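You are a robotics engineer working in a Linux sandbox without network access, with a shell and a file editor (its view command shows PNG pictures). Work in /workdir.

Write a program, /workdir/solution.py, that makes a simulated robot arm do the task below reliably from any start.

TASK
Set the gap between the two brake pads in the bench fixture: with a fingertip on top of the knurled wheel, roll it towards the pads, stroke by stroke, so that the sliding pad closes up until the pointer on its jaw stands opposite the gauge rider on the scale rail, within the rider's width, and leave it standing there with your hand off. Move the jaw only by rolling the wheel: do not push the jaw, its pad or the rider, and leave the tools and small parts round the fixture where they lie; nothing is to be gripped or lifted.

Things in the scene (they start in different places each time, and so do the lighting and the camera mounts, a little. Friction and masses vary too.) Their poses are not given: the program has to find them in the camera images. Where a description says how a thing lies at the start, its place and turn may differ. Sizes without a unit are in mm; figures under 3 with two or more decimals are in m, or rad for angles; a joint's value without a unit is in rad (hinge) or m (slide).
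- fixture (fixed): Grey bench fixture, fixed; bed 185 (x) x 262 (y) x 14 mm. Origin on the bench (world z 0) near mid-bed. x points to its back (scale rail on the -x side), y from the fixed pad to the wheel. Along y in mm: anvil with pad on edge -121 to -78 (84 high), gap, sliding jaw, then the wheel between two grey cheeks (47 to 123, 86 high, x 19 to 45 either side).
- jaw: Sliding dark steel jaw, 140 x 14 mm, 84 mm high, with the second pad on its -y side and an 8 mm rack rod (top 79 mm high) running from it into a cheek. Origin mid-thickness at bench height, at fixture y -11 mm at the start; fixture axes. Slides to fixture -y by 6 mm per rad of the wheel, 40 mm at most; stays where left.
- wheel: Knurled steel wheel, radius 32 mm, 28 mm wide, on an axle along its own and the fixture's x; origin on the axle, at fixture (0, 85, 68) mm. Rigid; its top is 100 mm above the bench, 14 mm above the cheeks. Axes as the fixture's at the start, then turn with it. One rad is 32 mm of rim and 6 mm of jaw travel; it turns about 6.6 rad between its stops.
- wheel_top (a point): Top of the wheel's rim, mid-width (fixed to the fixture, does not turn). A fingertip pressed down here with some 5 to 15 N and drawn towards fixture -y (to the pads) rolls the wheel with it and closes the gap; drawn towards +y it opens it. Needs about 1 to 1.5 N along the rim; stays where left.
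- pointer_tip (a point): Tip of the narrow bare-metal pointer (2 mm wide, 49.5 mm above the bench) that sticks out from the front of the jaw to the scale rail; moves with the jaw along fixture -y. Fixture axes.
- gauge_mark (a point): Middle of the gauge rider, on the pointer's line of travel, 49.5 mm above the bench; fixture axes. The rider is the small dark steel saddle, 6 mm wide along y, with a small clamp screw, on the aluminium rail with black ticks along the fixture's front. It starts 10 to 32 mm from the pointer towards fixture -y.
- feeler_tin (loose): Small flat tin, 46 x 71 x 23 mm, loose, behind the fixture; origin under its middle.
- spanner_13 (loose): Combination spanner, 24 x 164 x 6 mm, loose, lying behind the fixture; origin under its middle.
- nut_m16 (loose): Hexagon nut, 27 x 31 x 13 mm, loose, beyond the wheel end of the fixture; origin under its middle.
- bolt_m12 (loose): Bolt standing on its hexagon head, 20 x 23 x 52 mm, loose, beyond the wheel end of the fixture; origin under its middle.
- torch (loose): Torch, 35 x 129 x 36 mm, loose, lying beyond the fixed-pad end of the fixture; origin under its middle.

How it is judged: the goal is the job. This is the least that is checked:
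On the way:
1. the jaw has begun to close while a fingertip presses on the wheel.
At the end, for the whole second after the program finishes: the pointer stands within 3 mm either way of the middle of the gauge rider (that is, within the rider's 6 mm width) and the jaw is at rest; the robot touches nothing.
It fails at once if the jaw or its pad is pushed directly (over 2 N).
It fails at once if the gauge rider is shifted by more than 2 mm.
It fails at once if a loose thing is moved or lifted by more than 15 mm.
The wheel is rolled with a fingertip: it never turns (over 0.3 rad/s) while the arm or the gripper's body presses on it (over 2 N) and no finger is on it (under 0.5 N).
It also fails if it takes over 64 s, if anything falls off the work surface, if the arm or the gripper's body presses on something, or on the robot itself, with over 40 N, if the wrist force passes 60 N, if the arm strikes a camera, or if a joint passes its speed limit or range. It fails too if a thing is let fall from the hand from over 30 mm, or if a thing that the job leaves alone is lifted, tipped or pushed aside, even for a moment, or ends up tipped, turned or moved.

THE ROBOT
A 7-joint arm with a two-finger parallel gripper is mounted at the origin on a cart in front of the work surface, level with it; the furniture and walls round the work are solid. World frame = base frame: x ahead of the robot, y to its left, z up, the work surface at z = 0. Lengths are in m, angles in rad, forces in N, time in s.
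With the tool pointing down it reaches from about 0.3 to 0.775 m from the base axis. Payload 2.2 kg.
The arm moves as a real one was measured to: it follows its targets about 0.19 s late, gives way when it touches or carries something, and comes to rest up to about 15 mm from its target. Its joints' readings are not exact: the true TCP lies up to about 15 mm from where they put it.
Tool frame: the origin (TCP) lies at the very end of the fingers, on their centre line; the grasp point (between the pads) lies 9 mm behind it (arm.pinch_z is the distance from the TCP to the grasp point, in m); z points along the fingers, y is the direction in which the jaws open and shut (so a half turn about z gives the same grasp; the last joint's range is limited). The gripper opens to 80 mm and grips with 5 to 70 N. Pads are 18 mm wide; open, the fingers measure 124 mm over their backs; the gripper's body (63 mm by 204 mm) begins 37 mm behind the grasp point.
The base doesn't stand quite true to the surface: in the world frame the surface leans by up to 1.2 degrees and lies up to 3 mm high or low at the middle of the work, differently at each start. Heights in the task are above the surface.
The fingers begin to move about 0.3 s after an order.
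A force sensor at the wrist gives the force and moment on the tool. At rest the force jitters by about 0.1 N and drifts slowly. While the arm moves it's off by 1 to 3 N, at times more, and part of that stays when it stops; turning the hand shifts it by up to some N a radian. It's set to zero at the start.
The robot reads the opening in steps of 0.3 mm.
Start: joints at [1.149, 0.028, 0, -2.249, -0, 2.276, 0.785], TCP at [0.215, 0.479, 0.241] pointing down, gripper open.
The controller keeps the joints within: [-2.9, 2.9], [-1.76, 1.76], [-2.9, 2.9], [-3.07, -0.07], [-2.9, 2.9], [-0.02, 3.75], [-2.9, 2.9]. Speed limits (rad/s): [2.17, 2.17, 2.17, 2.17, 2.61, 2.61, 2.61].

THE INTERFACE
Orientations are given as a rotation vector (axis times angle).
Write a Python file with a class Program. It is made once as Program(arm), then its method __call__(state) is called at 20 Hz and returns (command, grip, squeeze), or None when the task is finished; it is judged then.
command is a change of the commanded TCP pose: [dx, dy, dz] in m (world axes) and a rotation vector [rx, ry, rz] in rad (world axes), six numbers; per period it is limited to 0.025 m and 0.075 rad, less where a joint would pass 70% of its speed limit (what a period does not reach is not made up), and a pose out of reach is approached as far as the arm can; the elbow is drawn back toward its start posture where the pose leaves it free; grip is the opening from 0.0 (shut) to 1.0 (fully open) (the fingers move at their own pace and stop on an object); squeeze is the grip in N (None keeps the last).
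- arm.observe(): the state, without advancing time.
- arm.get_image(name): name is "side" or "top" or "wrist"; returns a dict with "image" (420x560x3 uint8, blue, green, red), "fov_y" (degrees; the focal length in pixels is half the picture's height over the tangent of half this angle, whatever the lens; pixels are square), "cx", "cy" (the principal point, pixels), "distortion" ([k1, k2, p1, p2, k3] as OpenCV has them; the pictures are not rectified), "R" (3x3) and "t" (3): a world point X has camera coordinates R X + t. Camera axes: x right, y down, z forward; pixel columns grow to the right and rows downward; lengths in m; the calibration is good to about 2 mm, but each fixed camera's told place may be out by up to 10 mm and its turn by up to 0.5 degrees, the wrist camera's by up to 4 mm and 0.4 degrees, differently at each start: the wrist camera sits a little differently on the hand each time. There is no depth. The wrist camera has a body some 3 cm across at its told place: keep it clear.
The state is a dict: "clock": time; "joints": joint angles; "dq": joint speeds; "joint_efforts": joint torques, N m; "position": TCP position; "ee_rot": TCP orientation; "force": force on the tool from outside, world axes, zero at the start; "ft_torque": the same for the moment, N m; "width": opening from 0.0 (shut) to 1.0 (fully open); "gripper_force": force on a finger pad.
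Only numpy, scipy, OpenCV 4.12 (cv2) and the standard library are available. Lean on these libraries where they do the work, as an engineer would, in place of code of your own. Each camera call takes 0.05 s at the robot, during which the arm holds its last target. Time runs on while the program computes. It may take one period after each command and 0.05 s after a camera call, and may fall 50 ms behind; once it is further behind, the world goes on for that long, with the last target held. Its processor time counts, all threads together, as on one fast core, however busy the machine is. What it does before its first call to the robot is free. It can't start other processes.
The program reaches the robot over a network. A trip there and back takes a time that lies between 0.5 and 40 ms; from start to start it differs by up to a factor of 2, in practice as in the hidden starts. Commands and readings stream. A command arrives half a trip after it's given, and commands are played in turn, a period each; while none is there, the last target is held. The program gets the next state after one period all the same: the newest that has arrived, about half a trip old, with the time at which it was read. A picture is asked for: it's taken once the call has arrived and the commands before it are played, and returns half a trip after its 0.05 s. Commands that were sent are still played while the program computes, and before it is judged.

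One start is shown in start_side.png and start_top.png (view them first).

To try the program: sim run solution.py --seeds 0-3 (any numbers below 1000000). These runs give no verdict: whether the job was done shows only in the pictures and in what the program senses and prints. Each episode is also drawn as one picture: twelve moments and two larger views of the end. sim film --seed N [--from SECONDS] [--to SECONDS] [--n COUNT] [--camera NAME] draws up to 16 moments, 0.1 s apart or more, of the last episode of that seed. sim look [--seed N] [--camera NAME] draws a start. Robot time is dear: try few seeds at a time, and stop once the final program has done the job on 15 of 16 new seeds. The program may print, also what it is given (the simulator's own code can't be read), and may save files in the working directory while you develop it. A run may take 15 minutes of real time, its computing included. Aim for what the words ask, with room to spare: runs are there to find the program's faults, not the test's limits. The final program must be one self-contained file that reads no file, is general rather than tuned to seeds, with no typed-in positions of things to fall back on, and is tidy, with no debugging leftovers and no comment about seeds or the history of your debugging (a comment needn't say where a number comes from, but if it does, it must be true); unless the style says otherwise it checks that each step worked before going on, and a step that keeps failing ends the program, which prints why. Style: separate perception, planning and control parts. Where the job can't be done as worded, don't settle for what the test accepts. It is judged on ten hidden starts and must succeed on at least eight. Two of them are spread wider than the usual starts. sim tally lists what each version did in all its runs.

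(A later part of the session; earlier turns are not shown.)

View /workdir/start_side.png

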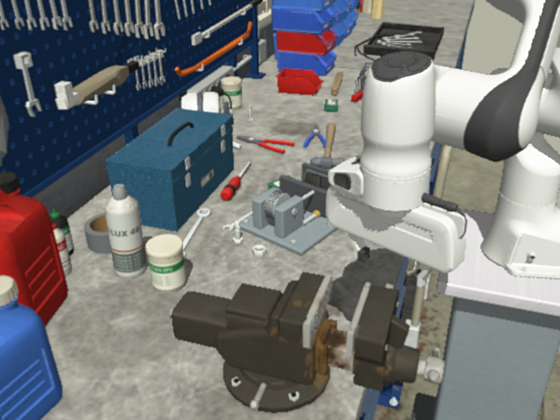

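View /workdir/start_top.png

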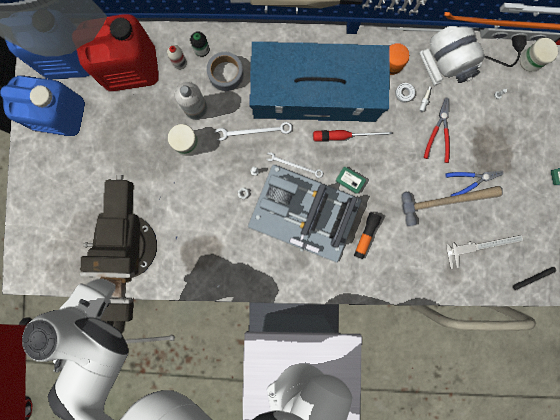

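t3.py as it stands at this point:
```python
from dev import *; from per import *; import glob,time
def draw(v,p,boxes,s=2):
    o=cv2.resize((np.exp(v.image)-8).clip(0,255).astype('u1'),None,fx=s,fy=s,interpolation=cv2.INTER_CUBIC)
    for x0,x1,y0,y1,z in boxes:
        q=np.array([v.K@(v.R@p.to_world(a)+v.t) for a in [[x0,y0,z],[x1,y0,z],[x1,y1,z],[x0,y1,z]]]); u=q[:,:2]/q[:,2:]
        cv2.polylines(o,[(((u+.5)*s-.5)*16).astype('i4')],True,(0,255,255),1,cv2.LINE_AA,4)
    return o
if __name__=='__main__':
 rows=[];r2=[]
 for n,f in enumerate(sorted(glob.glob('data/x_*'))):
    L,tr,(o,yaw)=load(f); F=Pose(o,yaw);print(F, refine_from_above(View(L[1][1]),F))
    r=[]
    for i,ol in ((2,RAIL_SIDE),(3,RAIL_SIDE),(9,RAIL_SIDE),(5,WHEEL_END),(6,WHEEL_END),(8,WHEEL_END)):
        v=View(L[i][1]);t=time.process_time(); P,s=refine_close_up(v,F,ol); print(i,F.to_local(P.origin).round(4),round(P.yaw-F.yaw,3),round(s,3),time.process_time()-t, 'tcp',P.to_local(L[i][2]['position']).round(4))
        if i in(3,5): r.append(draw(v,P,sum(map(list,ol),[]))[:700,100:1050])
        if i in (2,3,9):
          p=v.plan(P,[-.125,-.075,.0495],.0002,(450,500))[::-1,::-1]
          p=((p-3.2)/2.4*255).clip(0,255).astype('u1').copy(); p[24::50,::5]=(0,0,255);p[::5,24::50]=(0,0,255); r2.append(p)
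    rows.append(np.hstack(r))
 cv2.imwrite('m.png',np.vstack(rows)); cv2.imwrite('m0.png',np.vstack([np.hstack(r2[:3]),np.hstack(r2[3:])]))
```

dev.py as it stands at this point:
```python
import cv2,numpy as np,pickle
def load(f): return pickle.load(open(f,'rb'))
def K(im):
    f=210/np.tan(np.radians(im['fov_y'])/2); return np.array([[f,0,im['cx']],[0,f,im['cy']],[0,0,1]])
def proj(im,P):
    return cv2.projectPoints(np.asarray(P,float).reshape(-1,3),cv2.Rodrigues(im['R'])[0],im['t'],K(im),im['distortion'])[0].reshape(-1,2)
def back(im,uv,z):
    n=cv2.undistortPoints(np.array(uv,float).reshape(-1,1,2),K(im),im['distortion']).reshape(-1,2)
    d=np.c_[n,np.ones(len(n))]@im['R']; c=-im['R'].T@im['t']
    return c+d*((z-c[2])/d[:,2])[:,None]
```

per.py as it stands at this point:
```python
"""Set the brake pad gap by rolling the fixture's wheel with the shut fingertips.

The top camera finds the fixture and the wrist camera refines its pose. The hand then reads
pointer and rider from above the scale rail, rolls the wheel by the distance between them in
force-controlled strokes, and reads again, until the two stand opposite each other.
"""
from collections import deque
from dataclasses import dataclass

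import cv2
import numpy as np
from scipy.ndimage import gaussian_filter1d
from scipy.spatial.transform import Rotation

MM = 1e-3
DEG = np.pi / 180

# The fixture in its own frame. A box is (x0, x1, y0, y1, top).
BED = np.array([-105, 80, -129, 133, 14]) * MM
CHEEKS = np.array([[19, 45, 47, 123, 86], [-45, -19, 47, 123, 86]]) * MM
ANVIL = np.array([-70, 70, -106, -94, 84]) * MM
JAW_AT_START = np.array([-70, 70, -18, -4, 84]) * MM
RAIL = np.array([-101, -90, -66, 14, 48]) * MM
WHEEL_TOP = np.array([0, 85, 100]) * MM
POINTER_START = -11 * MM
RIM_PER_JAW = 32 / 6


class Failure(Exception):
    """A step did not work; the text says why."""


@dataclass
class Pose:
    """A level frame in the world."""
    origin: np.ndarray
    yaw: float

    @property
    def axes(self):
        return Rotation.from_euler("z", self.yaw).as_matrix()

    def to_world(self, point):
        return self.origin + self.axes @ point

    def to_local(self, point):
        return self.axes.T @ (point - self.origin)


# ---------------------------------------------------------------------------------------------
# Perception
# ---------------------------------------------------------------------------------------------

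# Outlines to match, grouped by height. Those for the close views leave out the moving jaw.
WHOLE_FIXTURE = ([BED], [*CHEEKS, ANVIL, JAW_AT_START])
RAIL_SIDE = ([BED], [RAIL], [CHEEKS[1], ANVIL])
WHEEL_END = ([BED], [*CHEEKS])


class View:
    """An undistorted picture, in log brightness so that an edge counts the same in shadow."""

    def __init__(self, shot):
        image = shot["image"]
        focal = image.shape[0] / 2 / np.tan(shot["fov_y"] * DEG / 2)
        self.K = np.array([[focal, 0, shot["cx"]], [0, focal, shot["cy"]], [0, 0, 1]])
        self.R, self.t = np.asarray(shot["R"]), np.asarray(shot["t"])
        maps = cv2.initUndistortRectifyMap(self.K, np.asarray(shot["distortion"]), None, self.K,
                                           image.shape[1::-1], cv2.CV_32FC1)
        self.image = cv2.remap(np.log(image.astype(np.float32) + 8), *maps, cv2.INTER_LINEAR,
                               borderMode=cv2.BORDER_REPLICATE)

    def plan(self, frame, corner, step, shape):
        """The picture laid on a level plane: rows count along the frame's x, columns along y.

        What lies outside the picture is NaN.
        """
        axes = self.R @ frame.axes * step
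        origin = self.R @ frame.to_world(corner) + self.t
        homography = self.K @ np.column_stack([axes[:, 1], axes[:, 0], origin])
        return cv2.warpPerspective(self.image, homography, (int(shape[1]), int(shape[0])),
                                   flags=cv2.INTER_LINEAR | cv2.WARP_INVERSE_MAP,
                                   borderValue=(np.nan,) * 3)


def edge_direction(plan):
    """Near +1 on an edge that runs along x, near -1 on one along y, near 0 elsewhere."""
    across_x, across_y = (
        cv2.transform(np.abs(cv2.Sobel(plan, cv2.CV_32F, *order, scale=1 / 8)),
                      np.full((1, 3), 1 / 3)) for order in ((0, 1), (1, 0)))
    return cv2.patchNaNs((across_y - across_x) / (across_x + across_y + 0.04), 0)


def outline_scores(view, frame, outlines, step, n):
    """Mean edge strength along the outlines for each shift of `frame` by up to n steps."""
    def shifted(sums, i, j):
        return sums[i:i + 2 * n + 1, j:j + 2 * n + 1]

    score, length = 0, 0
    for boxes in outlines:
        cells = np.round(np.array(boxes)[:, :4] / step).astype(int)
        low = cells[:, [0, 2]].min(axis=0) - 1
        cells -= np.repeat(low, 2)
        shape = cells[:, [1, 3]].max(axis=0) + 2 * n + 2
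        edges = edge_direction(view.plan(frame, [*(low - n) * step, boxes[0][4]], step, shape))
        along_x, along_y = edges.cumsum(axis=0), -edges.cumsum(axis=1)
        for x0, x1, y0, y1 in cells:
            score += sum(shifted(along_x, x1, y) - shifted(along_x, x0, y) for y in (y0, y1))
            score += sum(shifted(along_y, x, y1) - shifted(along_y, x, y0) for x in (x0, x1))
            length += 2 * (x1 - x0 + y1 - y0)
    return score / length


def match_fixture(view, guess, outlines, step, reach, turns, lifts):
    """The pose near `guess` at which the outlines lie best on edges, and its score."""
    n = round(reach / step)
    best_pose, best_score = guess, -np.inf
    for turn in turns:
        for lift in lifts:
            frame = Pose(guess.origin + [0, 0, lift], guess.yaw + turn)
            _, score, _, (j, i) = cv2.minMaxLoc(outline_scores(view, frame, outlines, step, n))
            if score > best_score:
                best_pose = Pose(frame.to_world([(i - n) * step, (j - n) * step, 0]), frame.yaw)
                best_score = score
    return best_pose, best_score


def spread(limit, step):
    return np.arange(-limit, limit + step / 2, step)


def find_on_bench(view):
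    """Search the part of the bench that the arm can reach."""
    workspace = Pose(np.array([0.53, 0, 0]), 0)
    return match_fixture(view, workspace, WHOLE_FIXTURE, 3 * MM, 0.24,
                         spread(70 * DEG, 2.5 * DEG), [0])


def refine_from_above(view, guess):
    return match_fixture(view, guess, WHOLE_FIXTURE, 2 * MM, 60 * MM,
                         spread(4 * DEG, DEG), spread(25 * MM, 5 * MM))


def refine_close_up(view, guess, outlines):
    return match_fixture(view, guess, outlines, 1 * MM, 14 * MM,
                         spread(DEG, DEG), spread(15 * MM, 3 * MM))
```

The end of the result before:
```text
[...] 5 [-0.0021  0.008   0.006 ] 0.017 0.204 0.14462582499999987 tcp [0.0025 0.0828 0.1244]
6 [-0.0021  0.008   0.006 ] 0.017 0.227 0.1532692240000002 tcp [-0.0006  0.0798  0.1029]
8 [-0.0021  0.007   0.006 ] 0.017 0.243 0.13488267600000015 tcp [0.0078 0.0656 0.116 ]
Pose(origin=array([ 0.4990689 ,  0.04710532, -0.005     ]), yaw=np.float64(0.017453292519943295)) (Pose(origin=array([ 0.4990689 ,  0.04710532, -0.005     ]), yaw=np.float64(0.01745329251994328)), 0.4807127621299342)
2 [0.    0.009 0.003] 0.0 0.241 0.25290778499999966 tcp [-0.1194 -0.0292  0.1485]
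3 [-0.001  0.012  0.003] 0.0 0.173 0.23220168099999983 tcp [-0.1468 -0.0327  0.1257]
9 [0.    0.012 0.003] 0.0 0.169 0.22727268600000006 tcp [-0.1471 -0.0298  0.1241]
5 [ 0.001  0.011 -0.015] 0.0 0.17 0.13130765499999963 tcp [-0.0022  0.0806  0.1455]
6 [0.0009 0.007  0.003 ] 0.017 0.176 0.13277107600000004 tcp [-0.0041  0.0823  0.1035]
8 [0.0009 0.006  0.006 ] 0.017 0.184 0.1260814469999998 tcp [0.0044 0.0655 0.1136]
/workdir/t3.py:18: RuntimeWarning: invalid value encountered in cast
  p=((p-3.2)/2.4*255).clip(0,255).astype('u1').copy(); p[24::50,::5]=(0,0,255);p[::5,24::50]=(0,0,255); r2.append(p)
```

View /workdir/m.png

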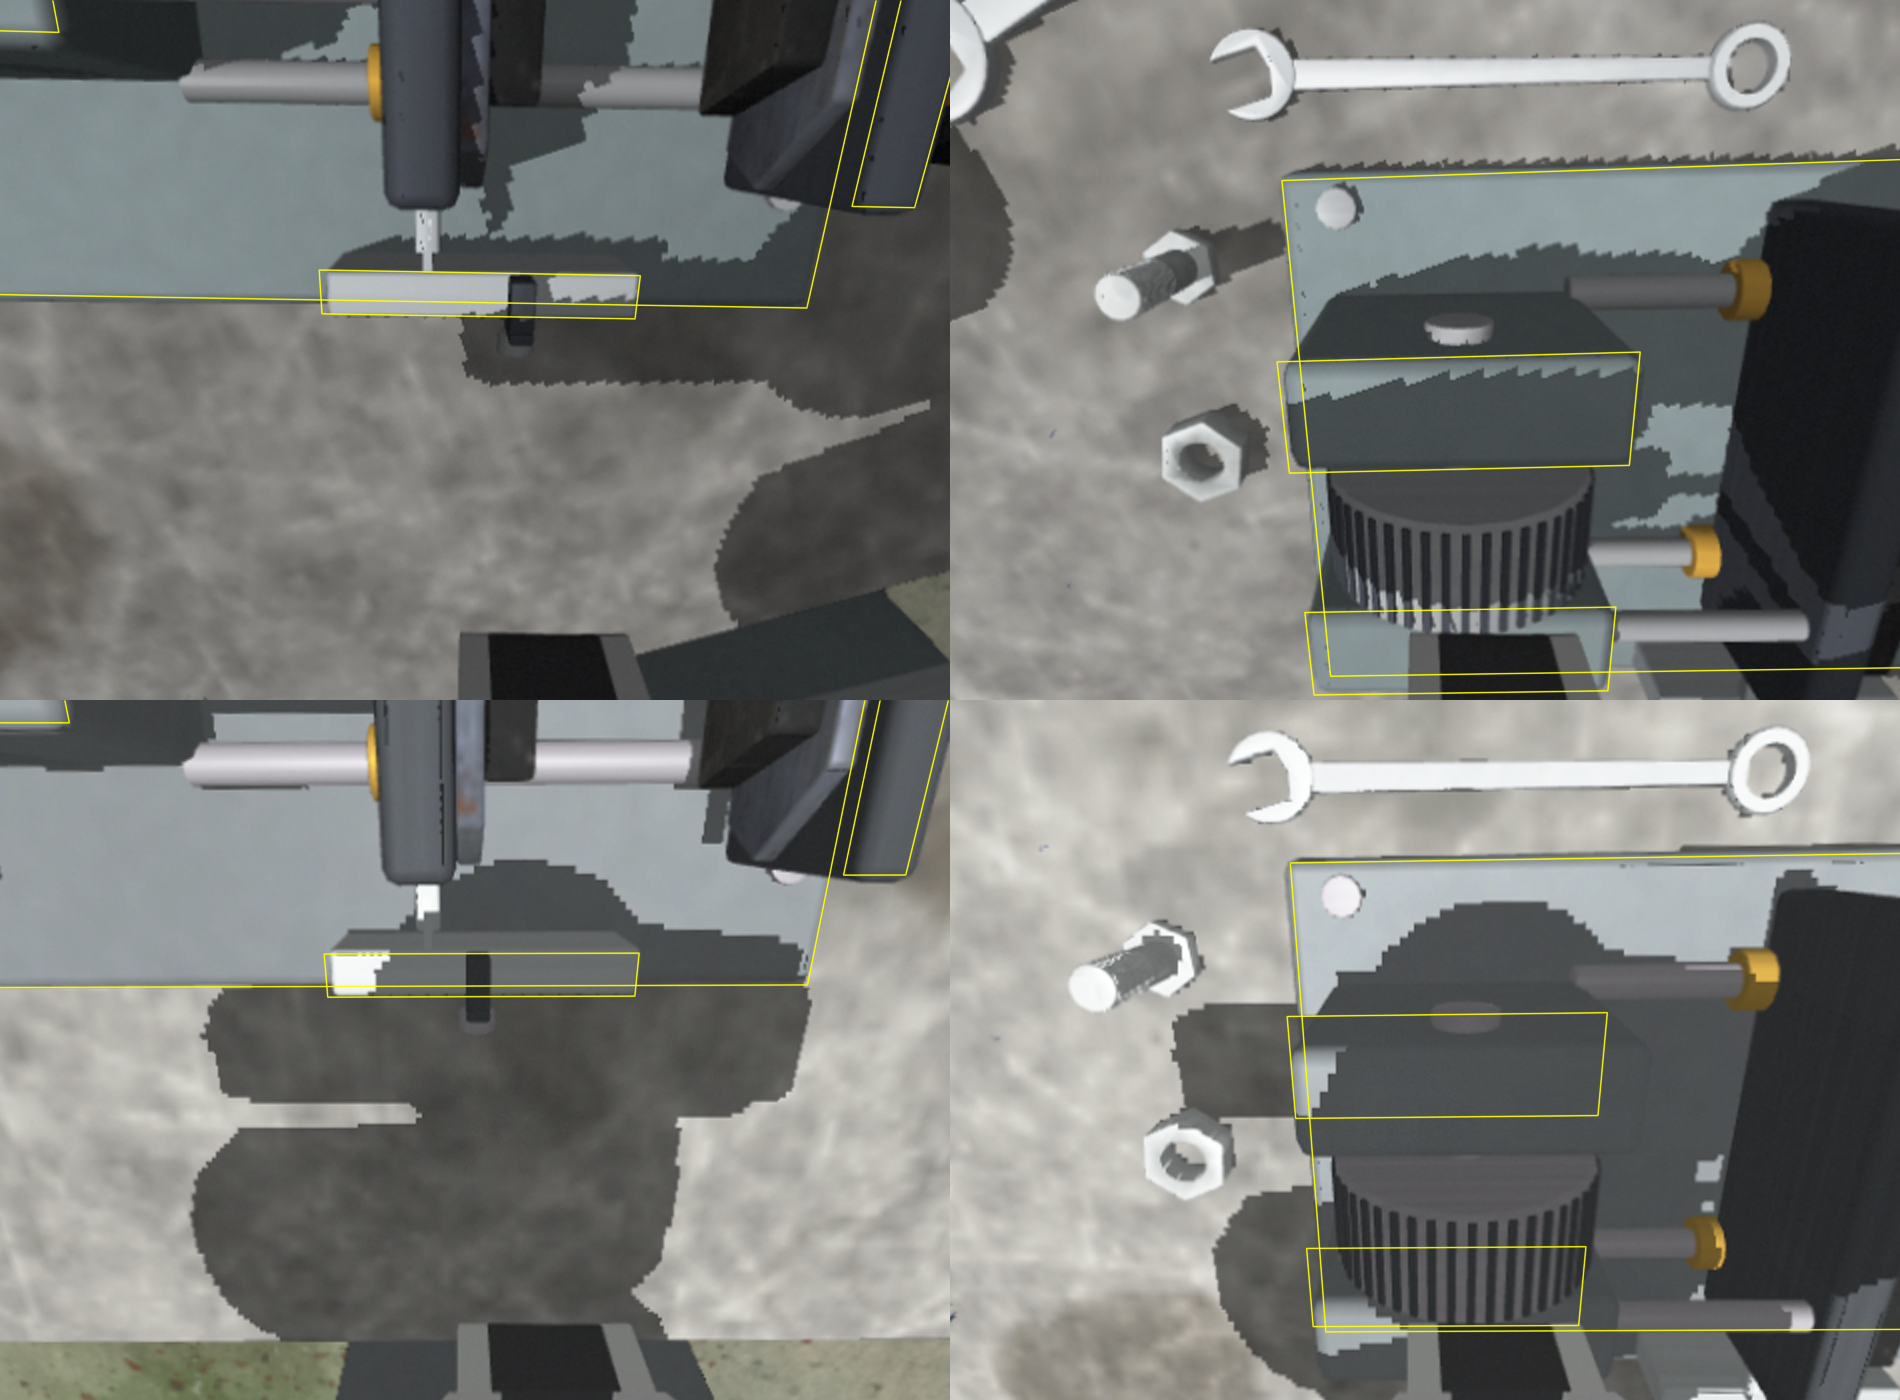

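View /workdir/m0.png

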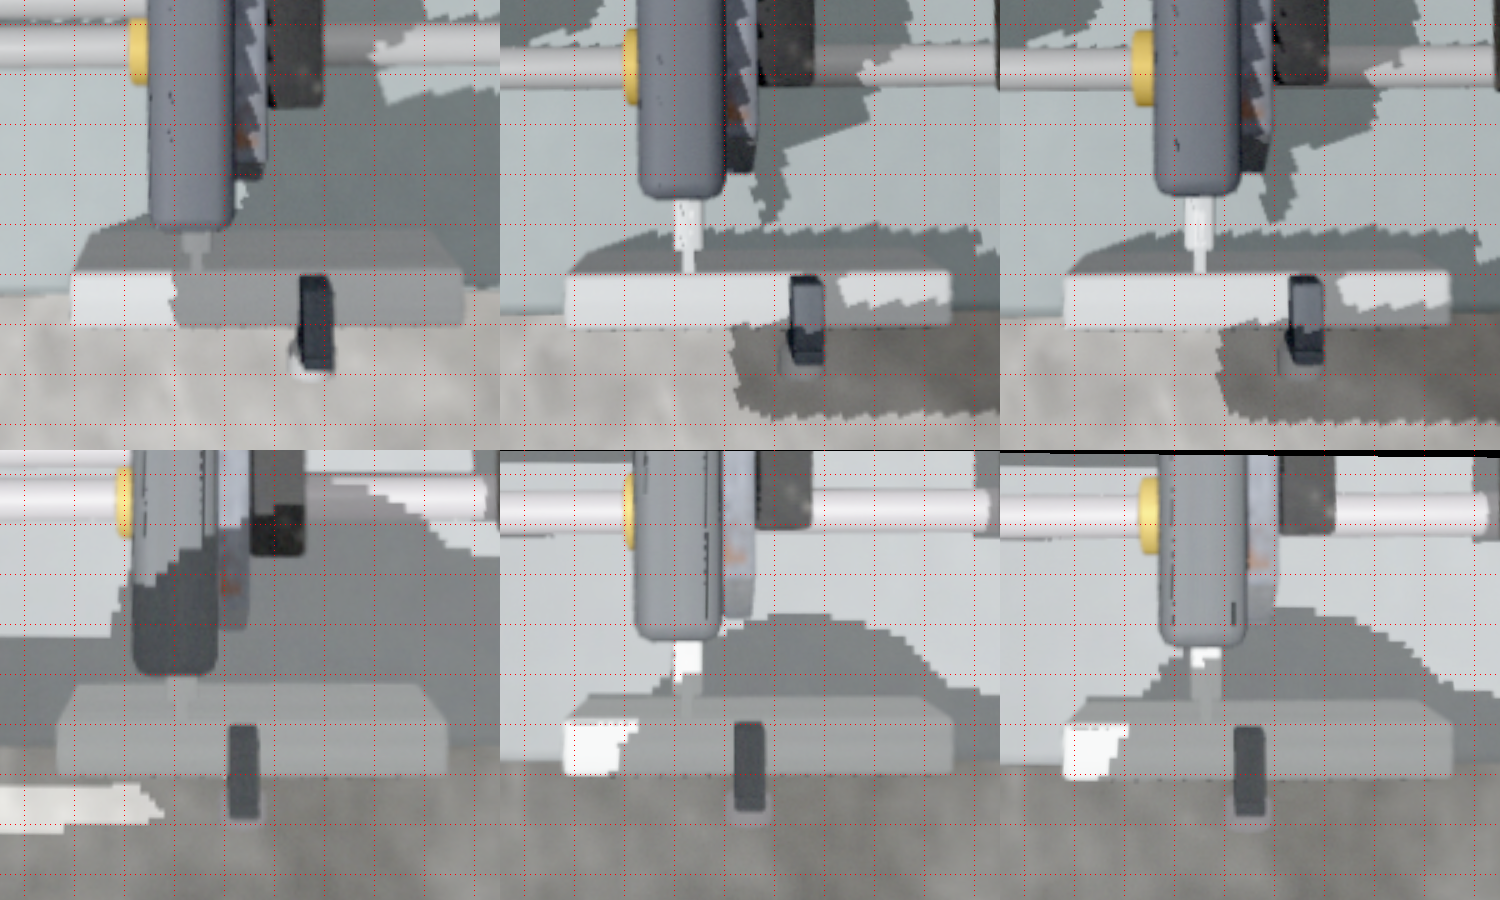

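```bash
cd /workdir; cat > t4.py <<'E'
from t3 import *
r=[]
for f in sorted(glob.glob('data/x_*')):
    L,tr,(o,yaw)=load(f); F=Pose(o,yaw)
    r.append(draw(View(L[1][1]),F,sum(map(list,WHOLE_FIXTURE),[RAIL]),3)[80:780,450:1450])
    for k,im,st in L[1:]:
        R=Rotation.from_rotvec(st['ee_rot']).as_matrix(); print((R.T@(-im['R'].T@im['t']-st['position'])).round(4),st['dq'].round(3),(F.axes.T@R[:,2]).round(3))
cv2.imwrite('m.png',np.hstack(r))
for f in sorted(glob.glob('data/e_*')):
    L=load(f); F,_=find_on_bench(View(L[0][1])); print(F)
    for k,im,st in L[3:]:
        if k=='wrist': F,s=refine_from_above(View(im),F); print(F,s,st['position'].round(3))
E
python3 t4.py
```

View /workdir/m.png

```text
[ 0.0805 -0.0122 -0.0926] [-0.089 -0.001  0.089  0.001  0.009  0.     0.001] [-0.003 -0.015 -1.   ]
[ 0.0805 -0.0122 -0.0926] [-0.041 -0.001  0.041  0.    -0.002  0.001  0.003] [-0.017 -0.014 -1.   ]
[ 0.0805 -0.0122 -0.0926] [-0.012  0.003  0.011  0.004  0.004  0.     0.001] [-0.016 -0.018 -1.   ]
[ 0.0805 -0.0122 -0.0926] [ 0.001 -0.001  0.    -0.001 -0.001  0.001  0.003] [ 0.    -0.006 -1.   ]
[ 0.0805 -0.0122 -0.0926] [ 0.001 -0.     0.001  0.002  0.     0.003 -0.006] [ 0.011  0.014 -1.   ]
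[ 0.0805 -0.0122 -0.0926] [ 0.005 -0.    -0.006 -0.002 -0.003  0.001 -0.   ] [-0.01  -0.011 -1.   ]
[ 0.0805 -0.0121 -0.0926] [-0.002  0.002 -0.004 -0.003 -0.    -0.001 -0.003] [-0.009 -0.015 -1.   ]
[ 0.0805 -0.0122 -0.0926] [ 0.    -0.001  0.002  0.002 -0.    -0.    -0.001] [ 0.013 -0.004 -1.   ]
[ 0.0805 -0.0122 -0.0926] [-0.003 -0.003 -0.001  0.001 -0.002  0.    -0.001] [-0.015 -0.018 -1.   ]
[ 0.0805 -0.0121 -0.0927] [-0.095  0.003  0.095 -0.     0.008 -0.001 -0.001] [-0.009 -0.011 -1.   ]
[ 0.0805 -0.0122 -0.0926] [-0.05   0.002  0.05   0.002  0.004  0.001 -0.004] [-0.014 -0.006 -1.   ]
[ 0.0805 -0.0122 -0.0926] [-0.01  -0.001  0.01  -0.001  0.001 -0.003 -0.002] [-0.019 -0.009 -1.   ]
[ 0.0805 -0.0122 -0.0926] [-0.001  0.    -0.     0.003 -0.002 -0.002  0.004] [-0.004 -0.005 -1.   ]
[ 0.0805 -0.0122 -0.0926] [ 0.02   0.003 -0.016  0.001 -0.    -0.001 -0.003] [ 0.015  0.012 -1.   ]
[ 0.0805 -0.0122 -0.0926] [ 0.008 -0.001 -0.007  0.     0.002  0.002 -0.004] [-0.011 -0.008 -1.   ]
[ 0.0805 -0.0122 -0.0926] [ 0.     0.    -0.002 -0.002  0.002 -0.001 -0.001] [-0.016 -0.015 -1.   ]
[ 0.0805 -0.0122 -0.0926] [ 0.001 -0.002  0.     0.002  0.     0.001 -0.002] [ 0.015 -0.009 -1.   ]
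[ 0.0805 -0.0122 -0.0926] [ 0.003  0.002  0.002  0.    -0.     0.003 -0.004] [-0.022 -0.001 -1.   ]
Pose(origin=array([0.47384623, 0.09365764, 0.        ]), yaw=np.float64(0.2617993877991478))
Pose(origin=array([4.90907989e-01, 6.31798416e-02, 3.46944695e-18]), yaw=np.float64(0.27925268031909106)) 0.4322007992393092 [ 0.468 -0.002  0.299]
Pose(origin=array([4.87940861e-01, 6.65259068e-02, 6.93889390e-18]), yaw=np.float64(0.26179938779914774)) 0.39718059339021383 [ 0.45  -0.002  0.202]
Pose(origin=array([4.90683359e-01, 7.14735030e-02, 1.04083409e-17]), yaw=np.float64(0.279252680319091)) 0.21433439555921052 [ 0.402 -0.001  0.149]
Pose(origin=array([0.49123463, 0.06955098, 0.005     ]), yaw=np.float64(0.279252680319091)) 0.42421958521792763 [0.48  0.065 0.15 ]
Pose(origin=array([4.93157157e-01, 7.01022543e-02, 1.73472348e-17]), yaw=np.float64(0.279252680319091)) 0.3644116853412829 [0.479 0.066 0.15 ]
Pose(origin=array([0.50430115, 0.0398694 , 0.        ]), yaw=np.float64(-0.392699081698725))
Pose(origin=array([4.96576296e-01, 2.57157226e-02, 3.46944695e-18]), yaw=np.float64(-0.37524578917878176)) 0.3712832802220395 [ 0.468 -0.002  0.299]
Pose(origin=array([4.95448463e-01, 2.83095602e-02, 6.93889390e-18]), yaw=np.float64(-0.37524578917878176)) 0.36755393580386514 [ 0.45  -0.002  0.202]
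Pose(origin=array([4.96914468e-01, 3.20312305e-02, 1.04083409e-17]), yaw=np.float64(-0.37524578917878176)) 0.25342314067639804 [ 0.402 -0.001  0.149]
Pose(origin=array([4.95448463e-01, 2.83095602e-02, 1.38777878e-17]), yaw=np.float64(-0.37524578917878176)) 0.27774867007606907 [0.48  0.065 0.15 ]
Pose(origin=array([4.97647471e-01, 3.38920656e-02, 1.73472348e-17]), yaw=np.float64(-0.37524578917878176)) 0.26876551577919405 [0.479 0.066 0.15 ]
```

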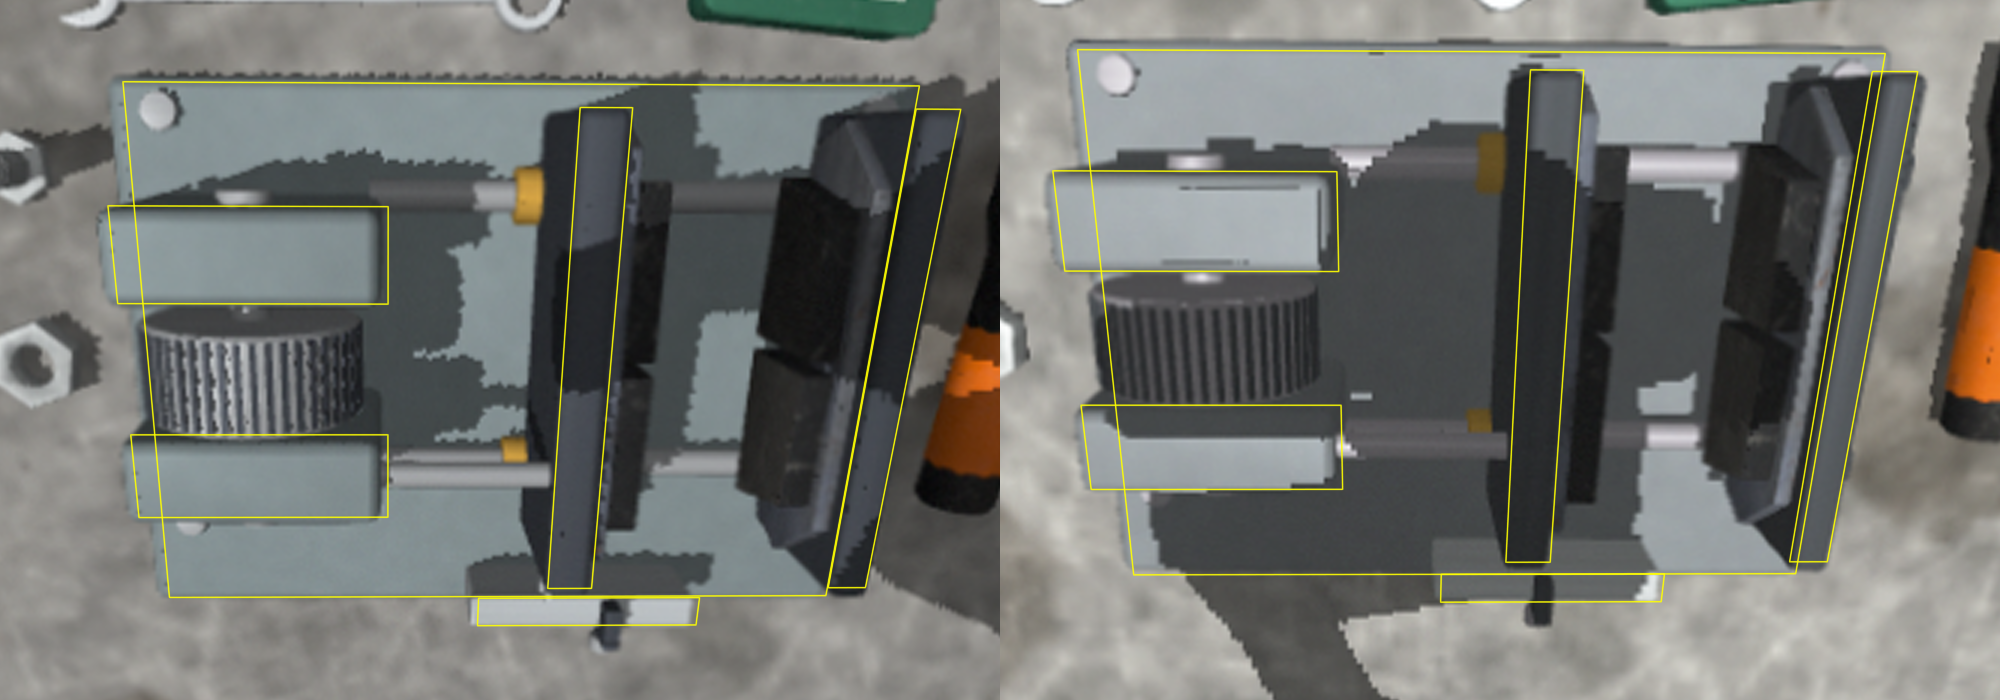

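```bash
cd /workdir; cat > solution.py <<'E'
"""Set the brake pad gap by rolling the fixture's wheel with the shut fingertips.

The top camera finds the fixture and the wrist camera refines its pose. The hand then reads
pointer and rider from above the scale rail, rolls the wheel by the distance between them in
force-controlled strokes, and reads again, until the two stand opposite each other.
"""
from collections import deque
from dataclasses import dataclass

import cv2
import numpy as np
from scipy.ndimage import gaussian_filter1d
from scipy.spatial.transform import Rotation

MM = 1e-3
DEG = np.pi / 180

# The fixture in its own frame. A box is (x0, x1, y0, y1, top).
BED = np.array([-105, 80, -129, 133, 14]) * MM
CHEEKS = np.array([[19, 45, 47, 123, 86], [-45, -19, 47, 123, 86]]) * MM
ANVIL = np.array([-70, 70, -106, -94, 84]) * MM
JAW_AT_START = np.array([-70, 70, -18, -4, 84]) * MM
RAIL = np.array([-101, -90, -64, 14, 48]) * MM
WHEEL_TOP = np.array([0, 85, 100]) * MM
WHEEL_WIDTH = 28 * MM
POINTER_START = -11 * MM
RIDER_RANGE = (POINTER_START - 32 * MM, POINTER_START - 10 * MM)
RIM_PER_JAW = 32 / 6


class Failure(Exception):
    """A step did not work; the text says why."""


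@dataclass
class Pose:
    """A level frame in the world."""
    origin: np.ndarray
    yaw: float

    @property
    def axes(self):
        return Rotation.from_euler("z", self.yaw).as_matrix()

    def to_world(self, point):
        return self.origin + self.axes @ point

    def to_local(self, point):
        return self.axes.T @ (point - self.origin)


@dataclass
class Reading:
    """Places of pointer and rider along the fixture's y."""
    pointer: float
    rider: float

    @property
    def to_go(self):
        return self.rider - self.pointer


# ---------------------------------------------------------------------------------------------
# Perception
# ---------------------------------------------------------------------------------------------

# Outlines to match, grouped by height. The view of the rail leaves out the moving jaw.
WHOLE_FIXTURE = ([BED], [*CHEEKS, ANVIL, JAW_AT_START])
RAIL_SIDE = ([BED], [RAIL], [CHEEKS[1], ANVIL])
GAUGE_STEP = 0.2 * MM
GAUGE_Y = np.arange(-65 * MM, 10 * MM, GAUGE_STEP)


class View:
    """An undistorted picture, in log brightness so that an edge counts the same in shadow."""

    def __init__(self, shot):
        image = shot["image"]
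        focal = image.shape[0] / 2 / np.tan(shot["fov_y"] * DEG / 2)
        self.K = np.array([[focal, 0, shot["cx"]], [0, focal, shot["cy"]], [0, 0, 1]])
        self.R, self.t = np.asarray(shot["R"]), np.asarray(shot["t"])
        maps = cv2.initUndistortRectifyMap(self.K, np.asarray(shot["distortion"]), None, self.K,
                                           image.shape[1::-1], cv2.CV_32FC1)
        self.image = cv2.remap(np.log(image.astype(np.float32) + 8), *maps, cv2.INTER_LINEAR,
                               borderMode=cv2.BORDER_REPLICATE)

    def plan(self, frame, corner, step, shape):
        """The picture laid on a level plane: rows count along the frame's x, columns along y.

        What lies outside the picture is NaN.
        """
        axes = self.R @ frame.axes * step
        origin = self.R @ frame.to_world(corner) + self.t
        homography = self.K @ np.column_stack([axes[:, 1], axes[:, 0], origin])
        return cv2.warpPerspective(self.image, homography, (int(shape[1]), int(shape[0])),
                                   flags=cv2.INTER_LINEAR | cv2.WARP_INVERSE_MAP,
                                   borderValue=(np.nan,) * 3)


def edge_direction(plan):
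    """Near +1 on an edge that runs along x, near -1 on one along y, near 0 elsewhere."""
    across_x, across_y = (
        cv2.transform(np.abs(cv2.Sobel(plan, cv2.CV_32F, *order, scale=1 / 8)),
                      np.full((1, 3), 1 / 3)) for order in ((0, 1), (1, 0)))
    return cv2.patchNaNs((across_y - across_x) / (across_x + across_y + 0.04), 0)


def outline_scores(view, frame, outlines, step, n):
    """Mean edge strength along the outlines for each shift of `frame` by up to n steps."""
    def shifted(sums, i, j):
        return sums[i:i + 2 * n + 1, j:j + 2 * n + 1]

    score, length = 0, 0
    for boxes in outlines:
        cells = np.round(np.array(boxes)[:, :4] / step).astype(int)
        low = cells[:, [0, 2]].min(axis=0) - 1
        cells -= np.repeat(low, 2)
        shape = cells[:, [1, 3]].max(axis=0) + 2 * n + 2
        edges = edge_direction(view.plan(frame, [*(low - n) * step, boxes[0][4]], step, shape))
        along_x, along_y = edges.cumsum(axis=0), -edges.cumsum(axis=1)
        for x0, x1, y0, y1 in cells:
            score += sum(shifted(along_x, x1, y) - shifted(along_x, x0, y) for y in (y0, y1))
            score += sum(shifted(along_y, x, y1) - shifted(along_y, x, y0) for x in (x0, x1))
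            length += 2 * (x1 - x0 + y1 - y0)
    return score / length


def match_fixture(view, guess, outlines, step, reach, turns, lifts, least_score):
    """The pose near `guess` at which the outlines lie best on edges, or None if none fits."""
    n = round(reach / step)
    best_pose, best_score = None, least_score
    for turn in turns:
        for lift in lifts:
            frame = Pose(guess.origin + [0, 0, lift], guess.yaw + turn)
            _, score, _, (j, i) = cv2.minMaxLoc(outline_scores(view, frame, outlines, step, n))
            if score > best_score:
                best_pose = Pose(frame.to_world([(i - n) * step, (j - n) * step, 0]), frame.yaw)
                best_score = score
    return best_pose


def spread(limit, step):
    return np.arange(-limit, limit + step / 2, step)


def find_on_bench(view):
    """Search the part of the bench that the arm can reach."""
    workspace = Pose(np.array([0.53, 0, 0]), 0)
    return match_fixture(view, workspace, WHOLE_FIXTURE, 3 * MM, 0.24,
                         spread(70 * DEG, 2.5 * DEG), [0], least_score=0.2)


def refine_from_above(view, guess):
    return match_fixture(view, guess, WHOLE_FIXTURE, 2 * MM, 60 * MM,
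                         spread(4 * DEG, DEG), spread(24 * MM, 4 * MM), least_score=0.25)


def refine_at_rail(view, guess):
    return match_fixture(view, guess, RAIL_SIDE, MM, 22 * MM,
                         spread(DEG, DEG), spread(15 * MM, 3 * MM), least_score=0.1)


def find_wheel(view, fixture):
    """A frame at the top of the wheel, found as a wheel-sized patch of stripes, or None."""
    step, half = 0.5 * MM, 110
    corner = WHEEL_TOP - [half * step, half * step, 4 * MM]
    edges = edge_direction(view.plan(fixture, corner, step, (2 * half + 1, 2 * half + 1)))
    stripes = np.minimum(cv2.blur(edges, (9, 3)), 0.4)
    patch = cv2.blur(stripes, (round(58 * MM / step) | 1, round(WHEEL_WIDTH / step) | 1),
                     borderType=cv2.BORDER_CONSTANT)
    if patch.max() < 0.2:
        return None
    cell = np.argwhere(patch > 0.95 * patch.max()).mean(axis=0)
    return Pose(fixture.to_world(WHEEL_TOP + [*(cell - half) * step, 0]), fixture.yaw)


def gauge_strip(view, fixture, x0, x1, height):
    """Log brightness over GAUGE_Y, in rows from x0 to x1."""
    shape = (round((x1 - x0) / GAUGE_STEP), len(GAUGE_Y))
    plan = view.plan(fixture, [x0, GAUGE_Y[0], height], GAUGE_STEP, shape)
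    return np.nan_to_num(plan.mean(axis=2))


def beside(profile, distance):
    """The profile's values at `distance` to either side of each place."""
    return [np.interp(GAUGE_Y + side * distance, GAUGE_Y, profile) for side in (-1, 1)]


def steps_along_y(strip):
    """Change of log brightness over about a millimetre of y."""
    return gaussian_filter1d(strip, 0.4 * MM / GAUGE_STEP, axis=1, order=1) * MM / GAUGE_STEP


def bar_score(strip, width):
    """From 0 to 1: how clearly the strip has two straight edges `width` apart round each place."""
    edges = np.abs(np.tanh(steps_along_y(strip) / 0.12).mean(axis=0))
    return np.sqrt(np.prod(beside(edges, width / 2), axis=0))


def peak(score, low, high):
    """Place and height of the best score between low and high."""
    index = np.argmax(np.where((GAUGE_Y >= low) & (GAUGE_Y <= high), score, -np.inf))
    return GAUGE_Y[index], score[index]


def find_rider(view, fixture):
    """The y of the dark bar across the rail, or None."""
    strip = gauge_strip(view, fixture, -99 * MM, -92 * MM, 52 * MM)
    profile = gaussian_filter1d(np.median(strip, axis=0), 0.8 * MM / GAUGE_STEP)
    darkness = np.min(beside(profile, 5.5 * MM), axis=0) - np.mean(beside(profile, 1.5 * MM), axis=0)
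    rough, contrast = peak(darkness, RIDER_RANGE[0] - 5 * MM, RIDER_RANGE[1] + 5 * MM)
    if contrast < 0.15:
        return None
    steps = np.median(steps_along_y(strip), axis=0)
    falling, _ = peak(-steps, rough - 5 * MM, rough - MM)
    rising, _ = peak(steps, rough + MM, rough + 5 * MM)
    return (falling + rising) / 2


def find_pointer(view, fixture, low, high):
    """The pointer's y between low and high, or None.

    The pointer's shank fixes the place; the end of the jaw above it tells it from shadows.
    """
    shank = bar_score(gauge_strip(view, fixture, -84 * MM, -77 * MM, 49.5 * MM), 5.4 * MM)
    jaw = bar_score(gauge_strip(view, fixture, -68 * MM, -60 * MM, 81 * MM), 14 * MM)
    score = gaussian_filter1d(shank, 0.4 * MM / GAUGE_STEP) + gaussian_filter1d(jaw, MM / GAUGE_STEP)
    place, strength = peak(score, low, high)
    return place if strength > 0.6 else None


# ---------------------------------------------------------------------------------------------
# Planning
# ---------------------------------------------------------------------------------------------

TRAVEL_HEIGHT = 135 * MM
NEAREST_REACH = 0.32
LONGEST_STROKE = 36 * MM
SHORTEST_STROKE = 4 * MM


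def hand_down(fixture):
    """Fingers down, wrist camera towards the back of the fixture."""
    return Rotation.from_euler("z", fixture.yaw) * Rotation.from_rotvec([np.pi, 0, 0])


def overview_station(fixture):
    return fixture.to_world(np.array([-10, 0, 270]) * MM)


def camera_station(fixture, camera_offset, x, y):
    """Where the TCP goes to put the wrist camera over (x, y), kept clear of the arm's base."""
    point = fixture.to_world([x - camera_offset[0], y - camera_offset[1], TRAVEL_HEIGHT])
    while np.hypot(*point[:2]) < NEAREST_REACH:
        point += fixture.axes[:, 0] * MM
    return point


def next_stroke(rim_to_go):
    """Start and end along y, from the wheel's top, of the first of equal centred strokes."""
    length = rim_to_go / np.ceil(abs(rim_to_go) / LONGEST_STROKE)
    return -length / 2, length / 2


# ---------------------------------------------------------------------------------------------
# Control
# ---------------------------------------------------------------------------------------------

PERIOD = 0.05
LAG_PERIODS = 4
SQUEEZE = 15.0
BUMP_FORCE = 15.0
JAM_FORCE = 30.0
TOUCH_FORCE = 2.0
FORCE_GAIN = 0.18 * MM      # per period and newton
TRACKING_GAIN = 0.1         # per period
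LANDING_SPEED = 25 * MM
ROLLING_SPEED = 30 * MM
HOVER = 13 * MM


class Hand:
    """Moves the shut hand. Each motion is a generator that yields one command per period."""

    def __init__(self, state):
        self.state = state
        self.target = np.array(state["position"])
        self.orientation = Rotation.from_rotvec(state["ee_rot"])
        self.force_zero = np.array(state["force"])

    @property
    def position(self):
        return np.asarray(self.state["position"])

    @property
    def force(self):
        return self.state["force"] - self.force_zero

    def command(self, target, orientation=None):
        orientation = self.orientation if orientation is None else orientation
        change = np.r_[target - self.target, (orientation * self.orientation.inv()).as_rotvec()]
        self.target, self.orientation = np.array(target), orientation
        return change, 0.0, SQUEEZE

    def wait(self, seconds):
        for _ in range(round(seconds / PERIOD)):
            yield self.command(self.target)

    def move(self, goal, orientation=None, speed=0.18, guarded=True):
        """A smooth straight move through free space."""
        start, start_orientation = self.target, self.orientation
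        turn = np.zeros(3) if orientation is None else (orientation * start_orientation.inv()).as_rotvec()
        seconds = max(0.3 + np.linalg.norm(goal - start) / speed, np.linalg.norm(turn) / 0.6)
        for share in np.linspace(0, 1, round(seconds / PERIOD) + 1)[1:]:
            if guarded and np.linalg.norm(self.force) > BUMP_FORCE:
                raise Failure("the hand bumped into something")
            share = share * share * (3 - 2 * share)
            yield self.command(start + share * (goal - start),
                               Rotation.from_rotvec(share * turn) * start_orientation)

    def settle(self):
        yield from self.wait(0.3)
        for _ in range(20):
            before = self.position
            yield from self.wait(0.1)
            if np.linalg.norm(self.position - before) < 0.4 * MM:
                return

    def tare(self):
        forces = []
        for _ in range(3):
            yield self.command(self.target)
            forces.append(self.state["force"])
        self.force_zero = np.mean(forces, axis=0)

    def rise(self, height):
        yield from self.move(self.target + [0, 0, height], guarded=False)


class Roller:
    """Rolls the wheel. Places and forces are in the frame at the wheel's top."""

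    def __init__(self, hand, wheel):
        self.hand, self.wheel = hand, wheel
        self.press = 8.0
        self.top = None     # TCP height on the wheel's top, once it has been felt
        self.rolled = 0.0

    @property
    def place(self):
        return self.wheel.to_local(self.hand.position)

    @property
    def force(self):
        return self.wheel.axes.T @ self.hand.force

    def nudge(self, change):
        if np.linalg.norm(self.force) > JAM_FORCE:
            raise Failure("too much force on the wheel")
        return self.hand.command(self.hand.target + self.wheel.axes @ change)

    def stroke(self, start, end):
        """One stroke between two y; returns how far the fingertip went while it pressed."""
        yield from self.hover(start)
        yield from self.land(start)
        first = self.place[1]
        overrun = np.clip(first - start, -4 * MM, 4 * MM)
        yield from self.draw(end + overrun)
        last = yield from self.lift()
        return last - first

    def hover(self, y):
        height = TRAVEL_HEIGHT - WHEEL_TOP[2] - 5 * MM if self.top is None else self.top + HOVER
        yield from self.hand.move(self.wheel.to_world([0, y, height]), speed=0.12)
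        yield from self.hand.wait(0.1)
        yield from self.hand.tare()

    def land(self, y):
        """Go down until the fingertip touches, steering against the arm's sideways drift."""
        floor = -20 * MM if self.top is None else self.top - 9 * MM
        for _ in range(round(5 / PERIOD)):
            if self.force[2] > TOUCH_FORCE:
                return
            if self.place[2] < floor:
                break
            steer = TRACKING_GAIN * ([0, y] - self.place[:2])
            yield self.nudge([*steer, -LANDING_SPEED * PERIOD])
        raise Failure("the fingertip did not meet the wheel")

    def draw(self, end):
        """Press on the rim, give way along the axle, and draw the fingertip to `end`."""
        direction = np.sign(end - self.place[1])
        recent = deque([self.place[1]], maxlen=LAG_PERIODS)
        heights = []
        for _ in range(round(5 / PERIOD)):
            recent.append(self.place[1])
            heights.append(self.place[2])
            coasting = recent[-1] - recent[0]
            if (end - recent[-1] - coasting) * direction <= 0:
                self.top = max(heights) if self.top is None else max(self.top, max(heights))
                return
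            left = (end - recent[-1]) * direction
            speed = np.clip(left / 0.4, ROLLING_SPEED / 2, ROLLING_SPEED)
            gripping = self.force[2] > self.press / 3
            yield self.nudge([FORCE_GAIN * self.force[0],
                              direction * speed * PERIOD * gripping,
                              FORCE_GAIN * (self.force[2] - self.press)])
        raise Failure("the wheel does not turn")

    def lift(self):
        """Take the fingertip straight off the wheel; returns the y at which it let go."""
        goal = self.wheel.to_world([*self.place[:2], self.top + HOVER])
        last = self.place[1]
        for _ in range(round(2 / PERIOD)):
            if self.force[2] > TOUCH_FORCE:
                last = self.place[1]
            elif self.place[2] > self.top + 2 * MM:
                return last
            change = self.wheel.axes.T @ (goal - self.hand.target)
            yield self.nudge(np.clip(change, np.array([-1, -1.5, -5]) * MM, np.array([1, 1.5, 5]) * MM))
        raise Failure("the fingertip did not come off the wheel")


# ---------------------------------------------------------------------------------------------
# The job
# ---------------------------------------------------------------------------------------------

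TOLERANCE = 1.0 * MM
LAST_STROKE_TIME = 54.0
LOOK_SHIFTS = np.array([0, 10, -10]) * MM


class Program:
    def __init__(self, arm):
        self.arm = arm
        self.hand = Hand(arm.observe())
        self.fixture = None
        self.camera_offset = None
        self.steps = self.run()

    def __call__(self, state):
        self.hand.state = state
        return next(self.steps, None)

    def run(self):
        try:
            yield from self.locate_fixture()
            yield from self.set_gap()
        except Failure as failure:
            print(f"Stopped: {failure}.")
            yield from self.hand.rise(50 * MM)
        yield from self.hand.wait(0.2)

    def look(self, camera):
        return View(self.arm.get_image(camera))

    def look_from(self, point, speed=0.18):
        yield from self.hand.move(point, hand_down(self.fixture), speed)
        yield from self.hand.settle()
        return self.look("wrist")

    def locate_fixture(self):
        yield from self.hand.rise(50 * MM)
        for _ in range(3):
            self.fixture = find_on_bench(self.look("top"))
            if self.fixture:
                break
        else:
            raise Failure("the top camera does not show the fixture")
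        for shift in LOOK_SHIFTS:
            view = yield from self.look_from(overview_station(self.fixture) + [0, 3 * shift, 0], 0.22)
            fixture = refine_from_above(view, self.fixture)
            if fixture:
                self.fixture = fixture
                self.camera_offset = fixture.axes.T @ (-view.R.T @ view.t - self.hand.position)
                return
        raise Failure("the wrist camera does not show the fixture")

    def read_gauge(self, over, low, high):
        """Look down on the rail at y = `over`; the pointer is expected between low and high."""
        for shift in LOOK_SHIFTS:
            view = yield from self.look_from(
                camera_station(self.fixture, self.camera_offset, -68 * MM, over + shift))
            fixture = refine_at_rail(view, self.fixture)
            if not fixture:
                continue
            rider = find_rider(view, fixture)
            pointer = find_pointer(view, fixture, low - 5 * MM, high + 5 * MM)
            if rider is not None and pointer is not None:
                self.fixture = fixture
                print(f"{self.hand.state['clock']:.1f} s: pointer at {pointer / MM:.1f} mm, "
                      f"rider at {rider / MM:.1f} mm")
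                return Reading(pointer, rider)
        raise Failure("pointer and rider cannot be made out")

    def locate_wheel(self):
        for shift in LOOK_SHIFTS:
            view = yield from self.look_from(
                camera_station(self.fixture, self.camera_offset, 15 * MM, WHEEL_TOP[1] + shift))
            wheel = find_wheel(view, self.fixture)
            if wheel:
                return wheel
        raise Failure("the wheel cannot be made out")

    def roll(self, roller, rim):
        """Roll the rim by `rim` along y and rise clear; returns how far it was rolled."""
        start, end = next_stroke(rim)
        yield from self.hand.move(roller.wheel.to_world([0, start, TRAVEL_HEIGHT - WHEEL_TOP[2]]))
        rolled = 0.0
        while self.hand.state["clock"] < LAST_STROKE_TIME:
            rolled += yield from roller.stroke(*next_stroke(rim - rolled))
            if (rim - rolled) * np.sign(rim) < SHORTEST_STROKE:
                break
        yield from self.hand.rise(TRAVEL_HEIGHT - self.fixture.to_local(self.hand.target)[2])
        return rolled

    def set_gap(self):
        reading = yield from self.read_gauge(POINTER_START - 5 * MM, POINTER_START, POINTER_START)
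        roller = Roller(self.hand, (yield from self.locate_wheel()))
        slips = 0
        while abs(reading.to_go) > TOLERANCE:
            if self.hand.state["clock"] > LAST_STROKE_TIME - 2:
                raise Failure(f"out of time with the pointer {abs(reading.to_go) / MM:.1f} mm off")
            rolled = yield from self.roll(roller, reading.to_go * RIM_PER_JAW)
            before, expected = reading.pointer, rolled / RIM_PER_JAW
            reading = yield from self.read_gauge(reading.rider, *sorted([before, before + expected]))
            if abs(reading.pointer - before) < 0.7 * abs(expected) - MM:
                slips += 1
                roller.press = 12.0
                if slips == 3:
                    raise Failure("the jaw does not follow the strokes")
        print(f"Done: the pointer stands {abs(reading.to_go) / MM:.1f} mm from the rider's middle.")
E
cat > mk.py <<'E'
# wraps solution.py with logging of pictures and states
s=open('solution.py').read()+'''
import pickle,time,os
_P=Program
class _Arm:
    def __init__(s,a,log): s.a,s.log=a,log
    def observe(s): return s.a.observe()
    def get_image(s,n):
        im=s.a.get_image(n); s.log.append((n,im,dict(s.st))); return im
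_st=Roller.stroke
def _stroke(s,a,b):
    t=s.hand.state['clock']; n=len(TR); r=yield from _st(s,a,b); WH[:]=[s.wheel.origin,s.wheel.yaw]
    T=[(s.wheel.to_local(x['position']),s.wheel.axes.T@(x['force']-s.hand.force_zero)) for x,_ in TR[n:]]
    P=np.array([p for p,f in T if f[2]>2]);F=np.array([f for p,f in T if f[2]>2])
    print(f'  t {t:.1f} plan {a/MM:.0f}>{b/MM:.0f} got {P[0,1]/MM:.0f}>{P[-1,1]/MM:.0f} rolled {r/MM:.1f} x {P[:,0].mean()/MM:.1f} z {P[0,2]/MM:.1f}/{s.top/MM:.1f}/{P[-1,2]/MM:.1f} fz {np.median(F[:,2]):.1f} max {np.abs(F).max(0).round(1)}')
    return r
Roller.stroke=_stroke
TR=[];WH=[]
class Program(_P):
    def __init__(s,arm):
        s.log=[]; super().__init__(_Arm(arm,s.log)); s.id=f'{int(time.time()*10)%10000000}_{os.getpid()}'; print(s.id)
    def __call__(s,st):
        s.arm.st=st; r=super().__call__(st); TR.append((dict(st),s.hand.target.copy()))
        if r is None: pickle.dump((s.log,TR,WH),open(f'data/r_{s.id}.pk','wb'))
        return r
'''
open('logged.py','w').write(s)
E
python3 mk.py
cat > t5.py <<'E'
from dev import *; from solution import *; import glob
import solution as S
for f in sorted(glob.glob('data/x_*')):
    L,tr,(o,yaw)=load(f); F=refine_from_above(View(L[1][1]),Pose(o,yaw))
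    for i in (2,3,9):
        v=View(L[i][1]); P=refine_at_rail(v,F); print(F.to_local(P.origin).round(3),find_rider(v,P),find_pointer(v,P,-.05,-.005))
    for i in (1,5,8): w=find_wheel(View(L[i][1]),P); print(w and P.to_local(w.origin).round(4))
E
python3 t5.py
```

```text
[-0.005  0.017 -0.003] -0.04269999999999936 -0.01819999999999866
[-0.003  0.012  0.006] -0.03549999999999916 -0.011399999999998467
[-0.004  0.011 -0.   ] -0.035099999999999146 -0.012599999999998501
[0.0012 0.0764 0.1   ]
[-0.006   0.0847  0.1   ]
[-0.0092  0.0807  0.1   ]
[0.    0.009 0.003] -0.023799999999998822 -0.011199999999998461
[-0.001  0.01  -0.   ] -0.023099999999998802 -0.010599999999998444
[0.    0.012 0.003] -0.024899999999998854 -0.01639999999999861
[-0.0022  0.0696  0.1   ]
[-0.005   0.0807  0.1   ]
[-0.0064  0.0783  0.1   ]
```

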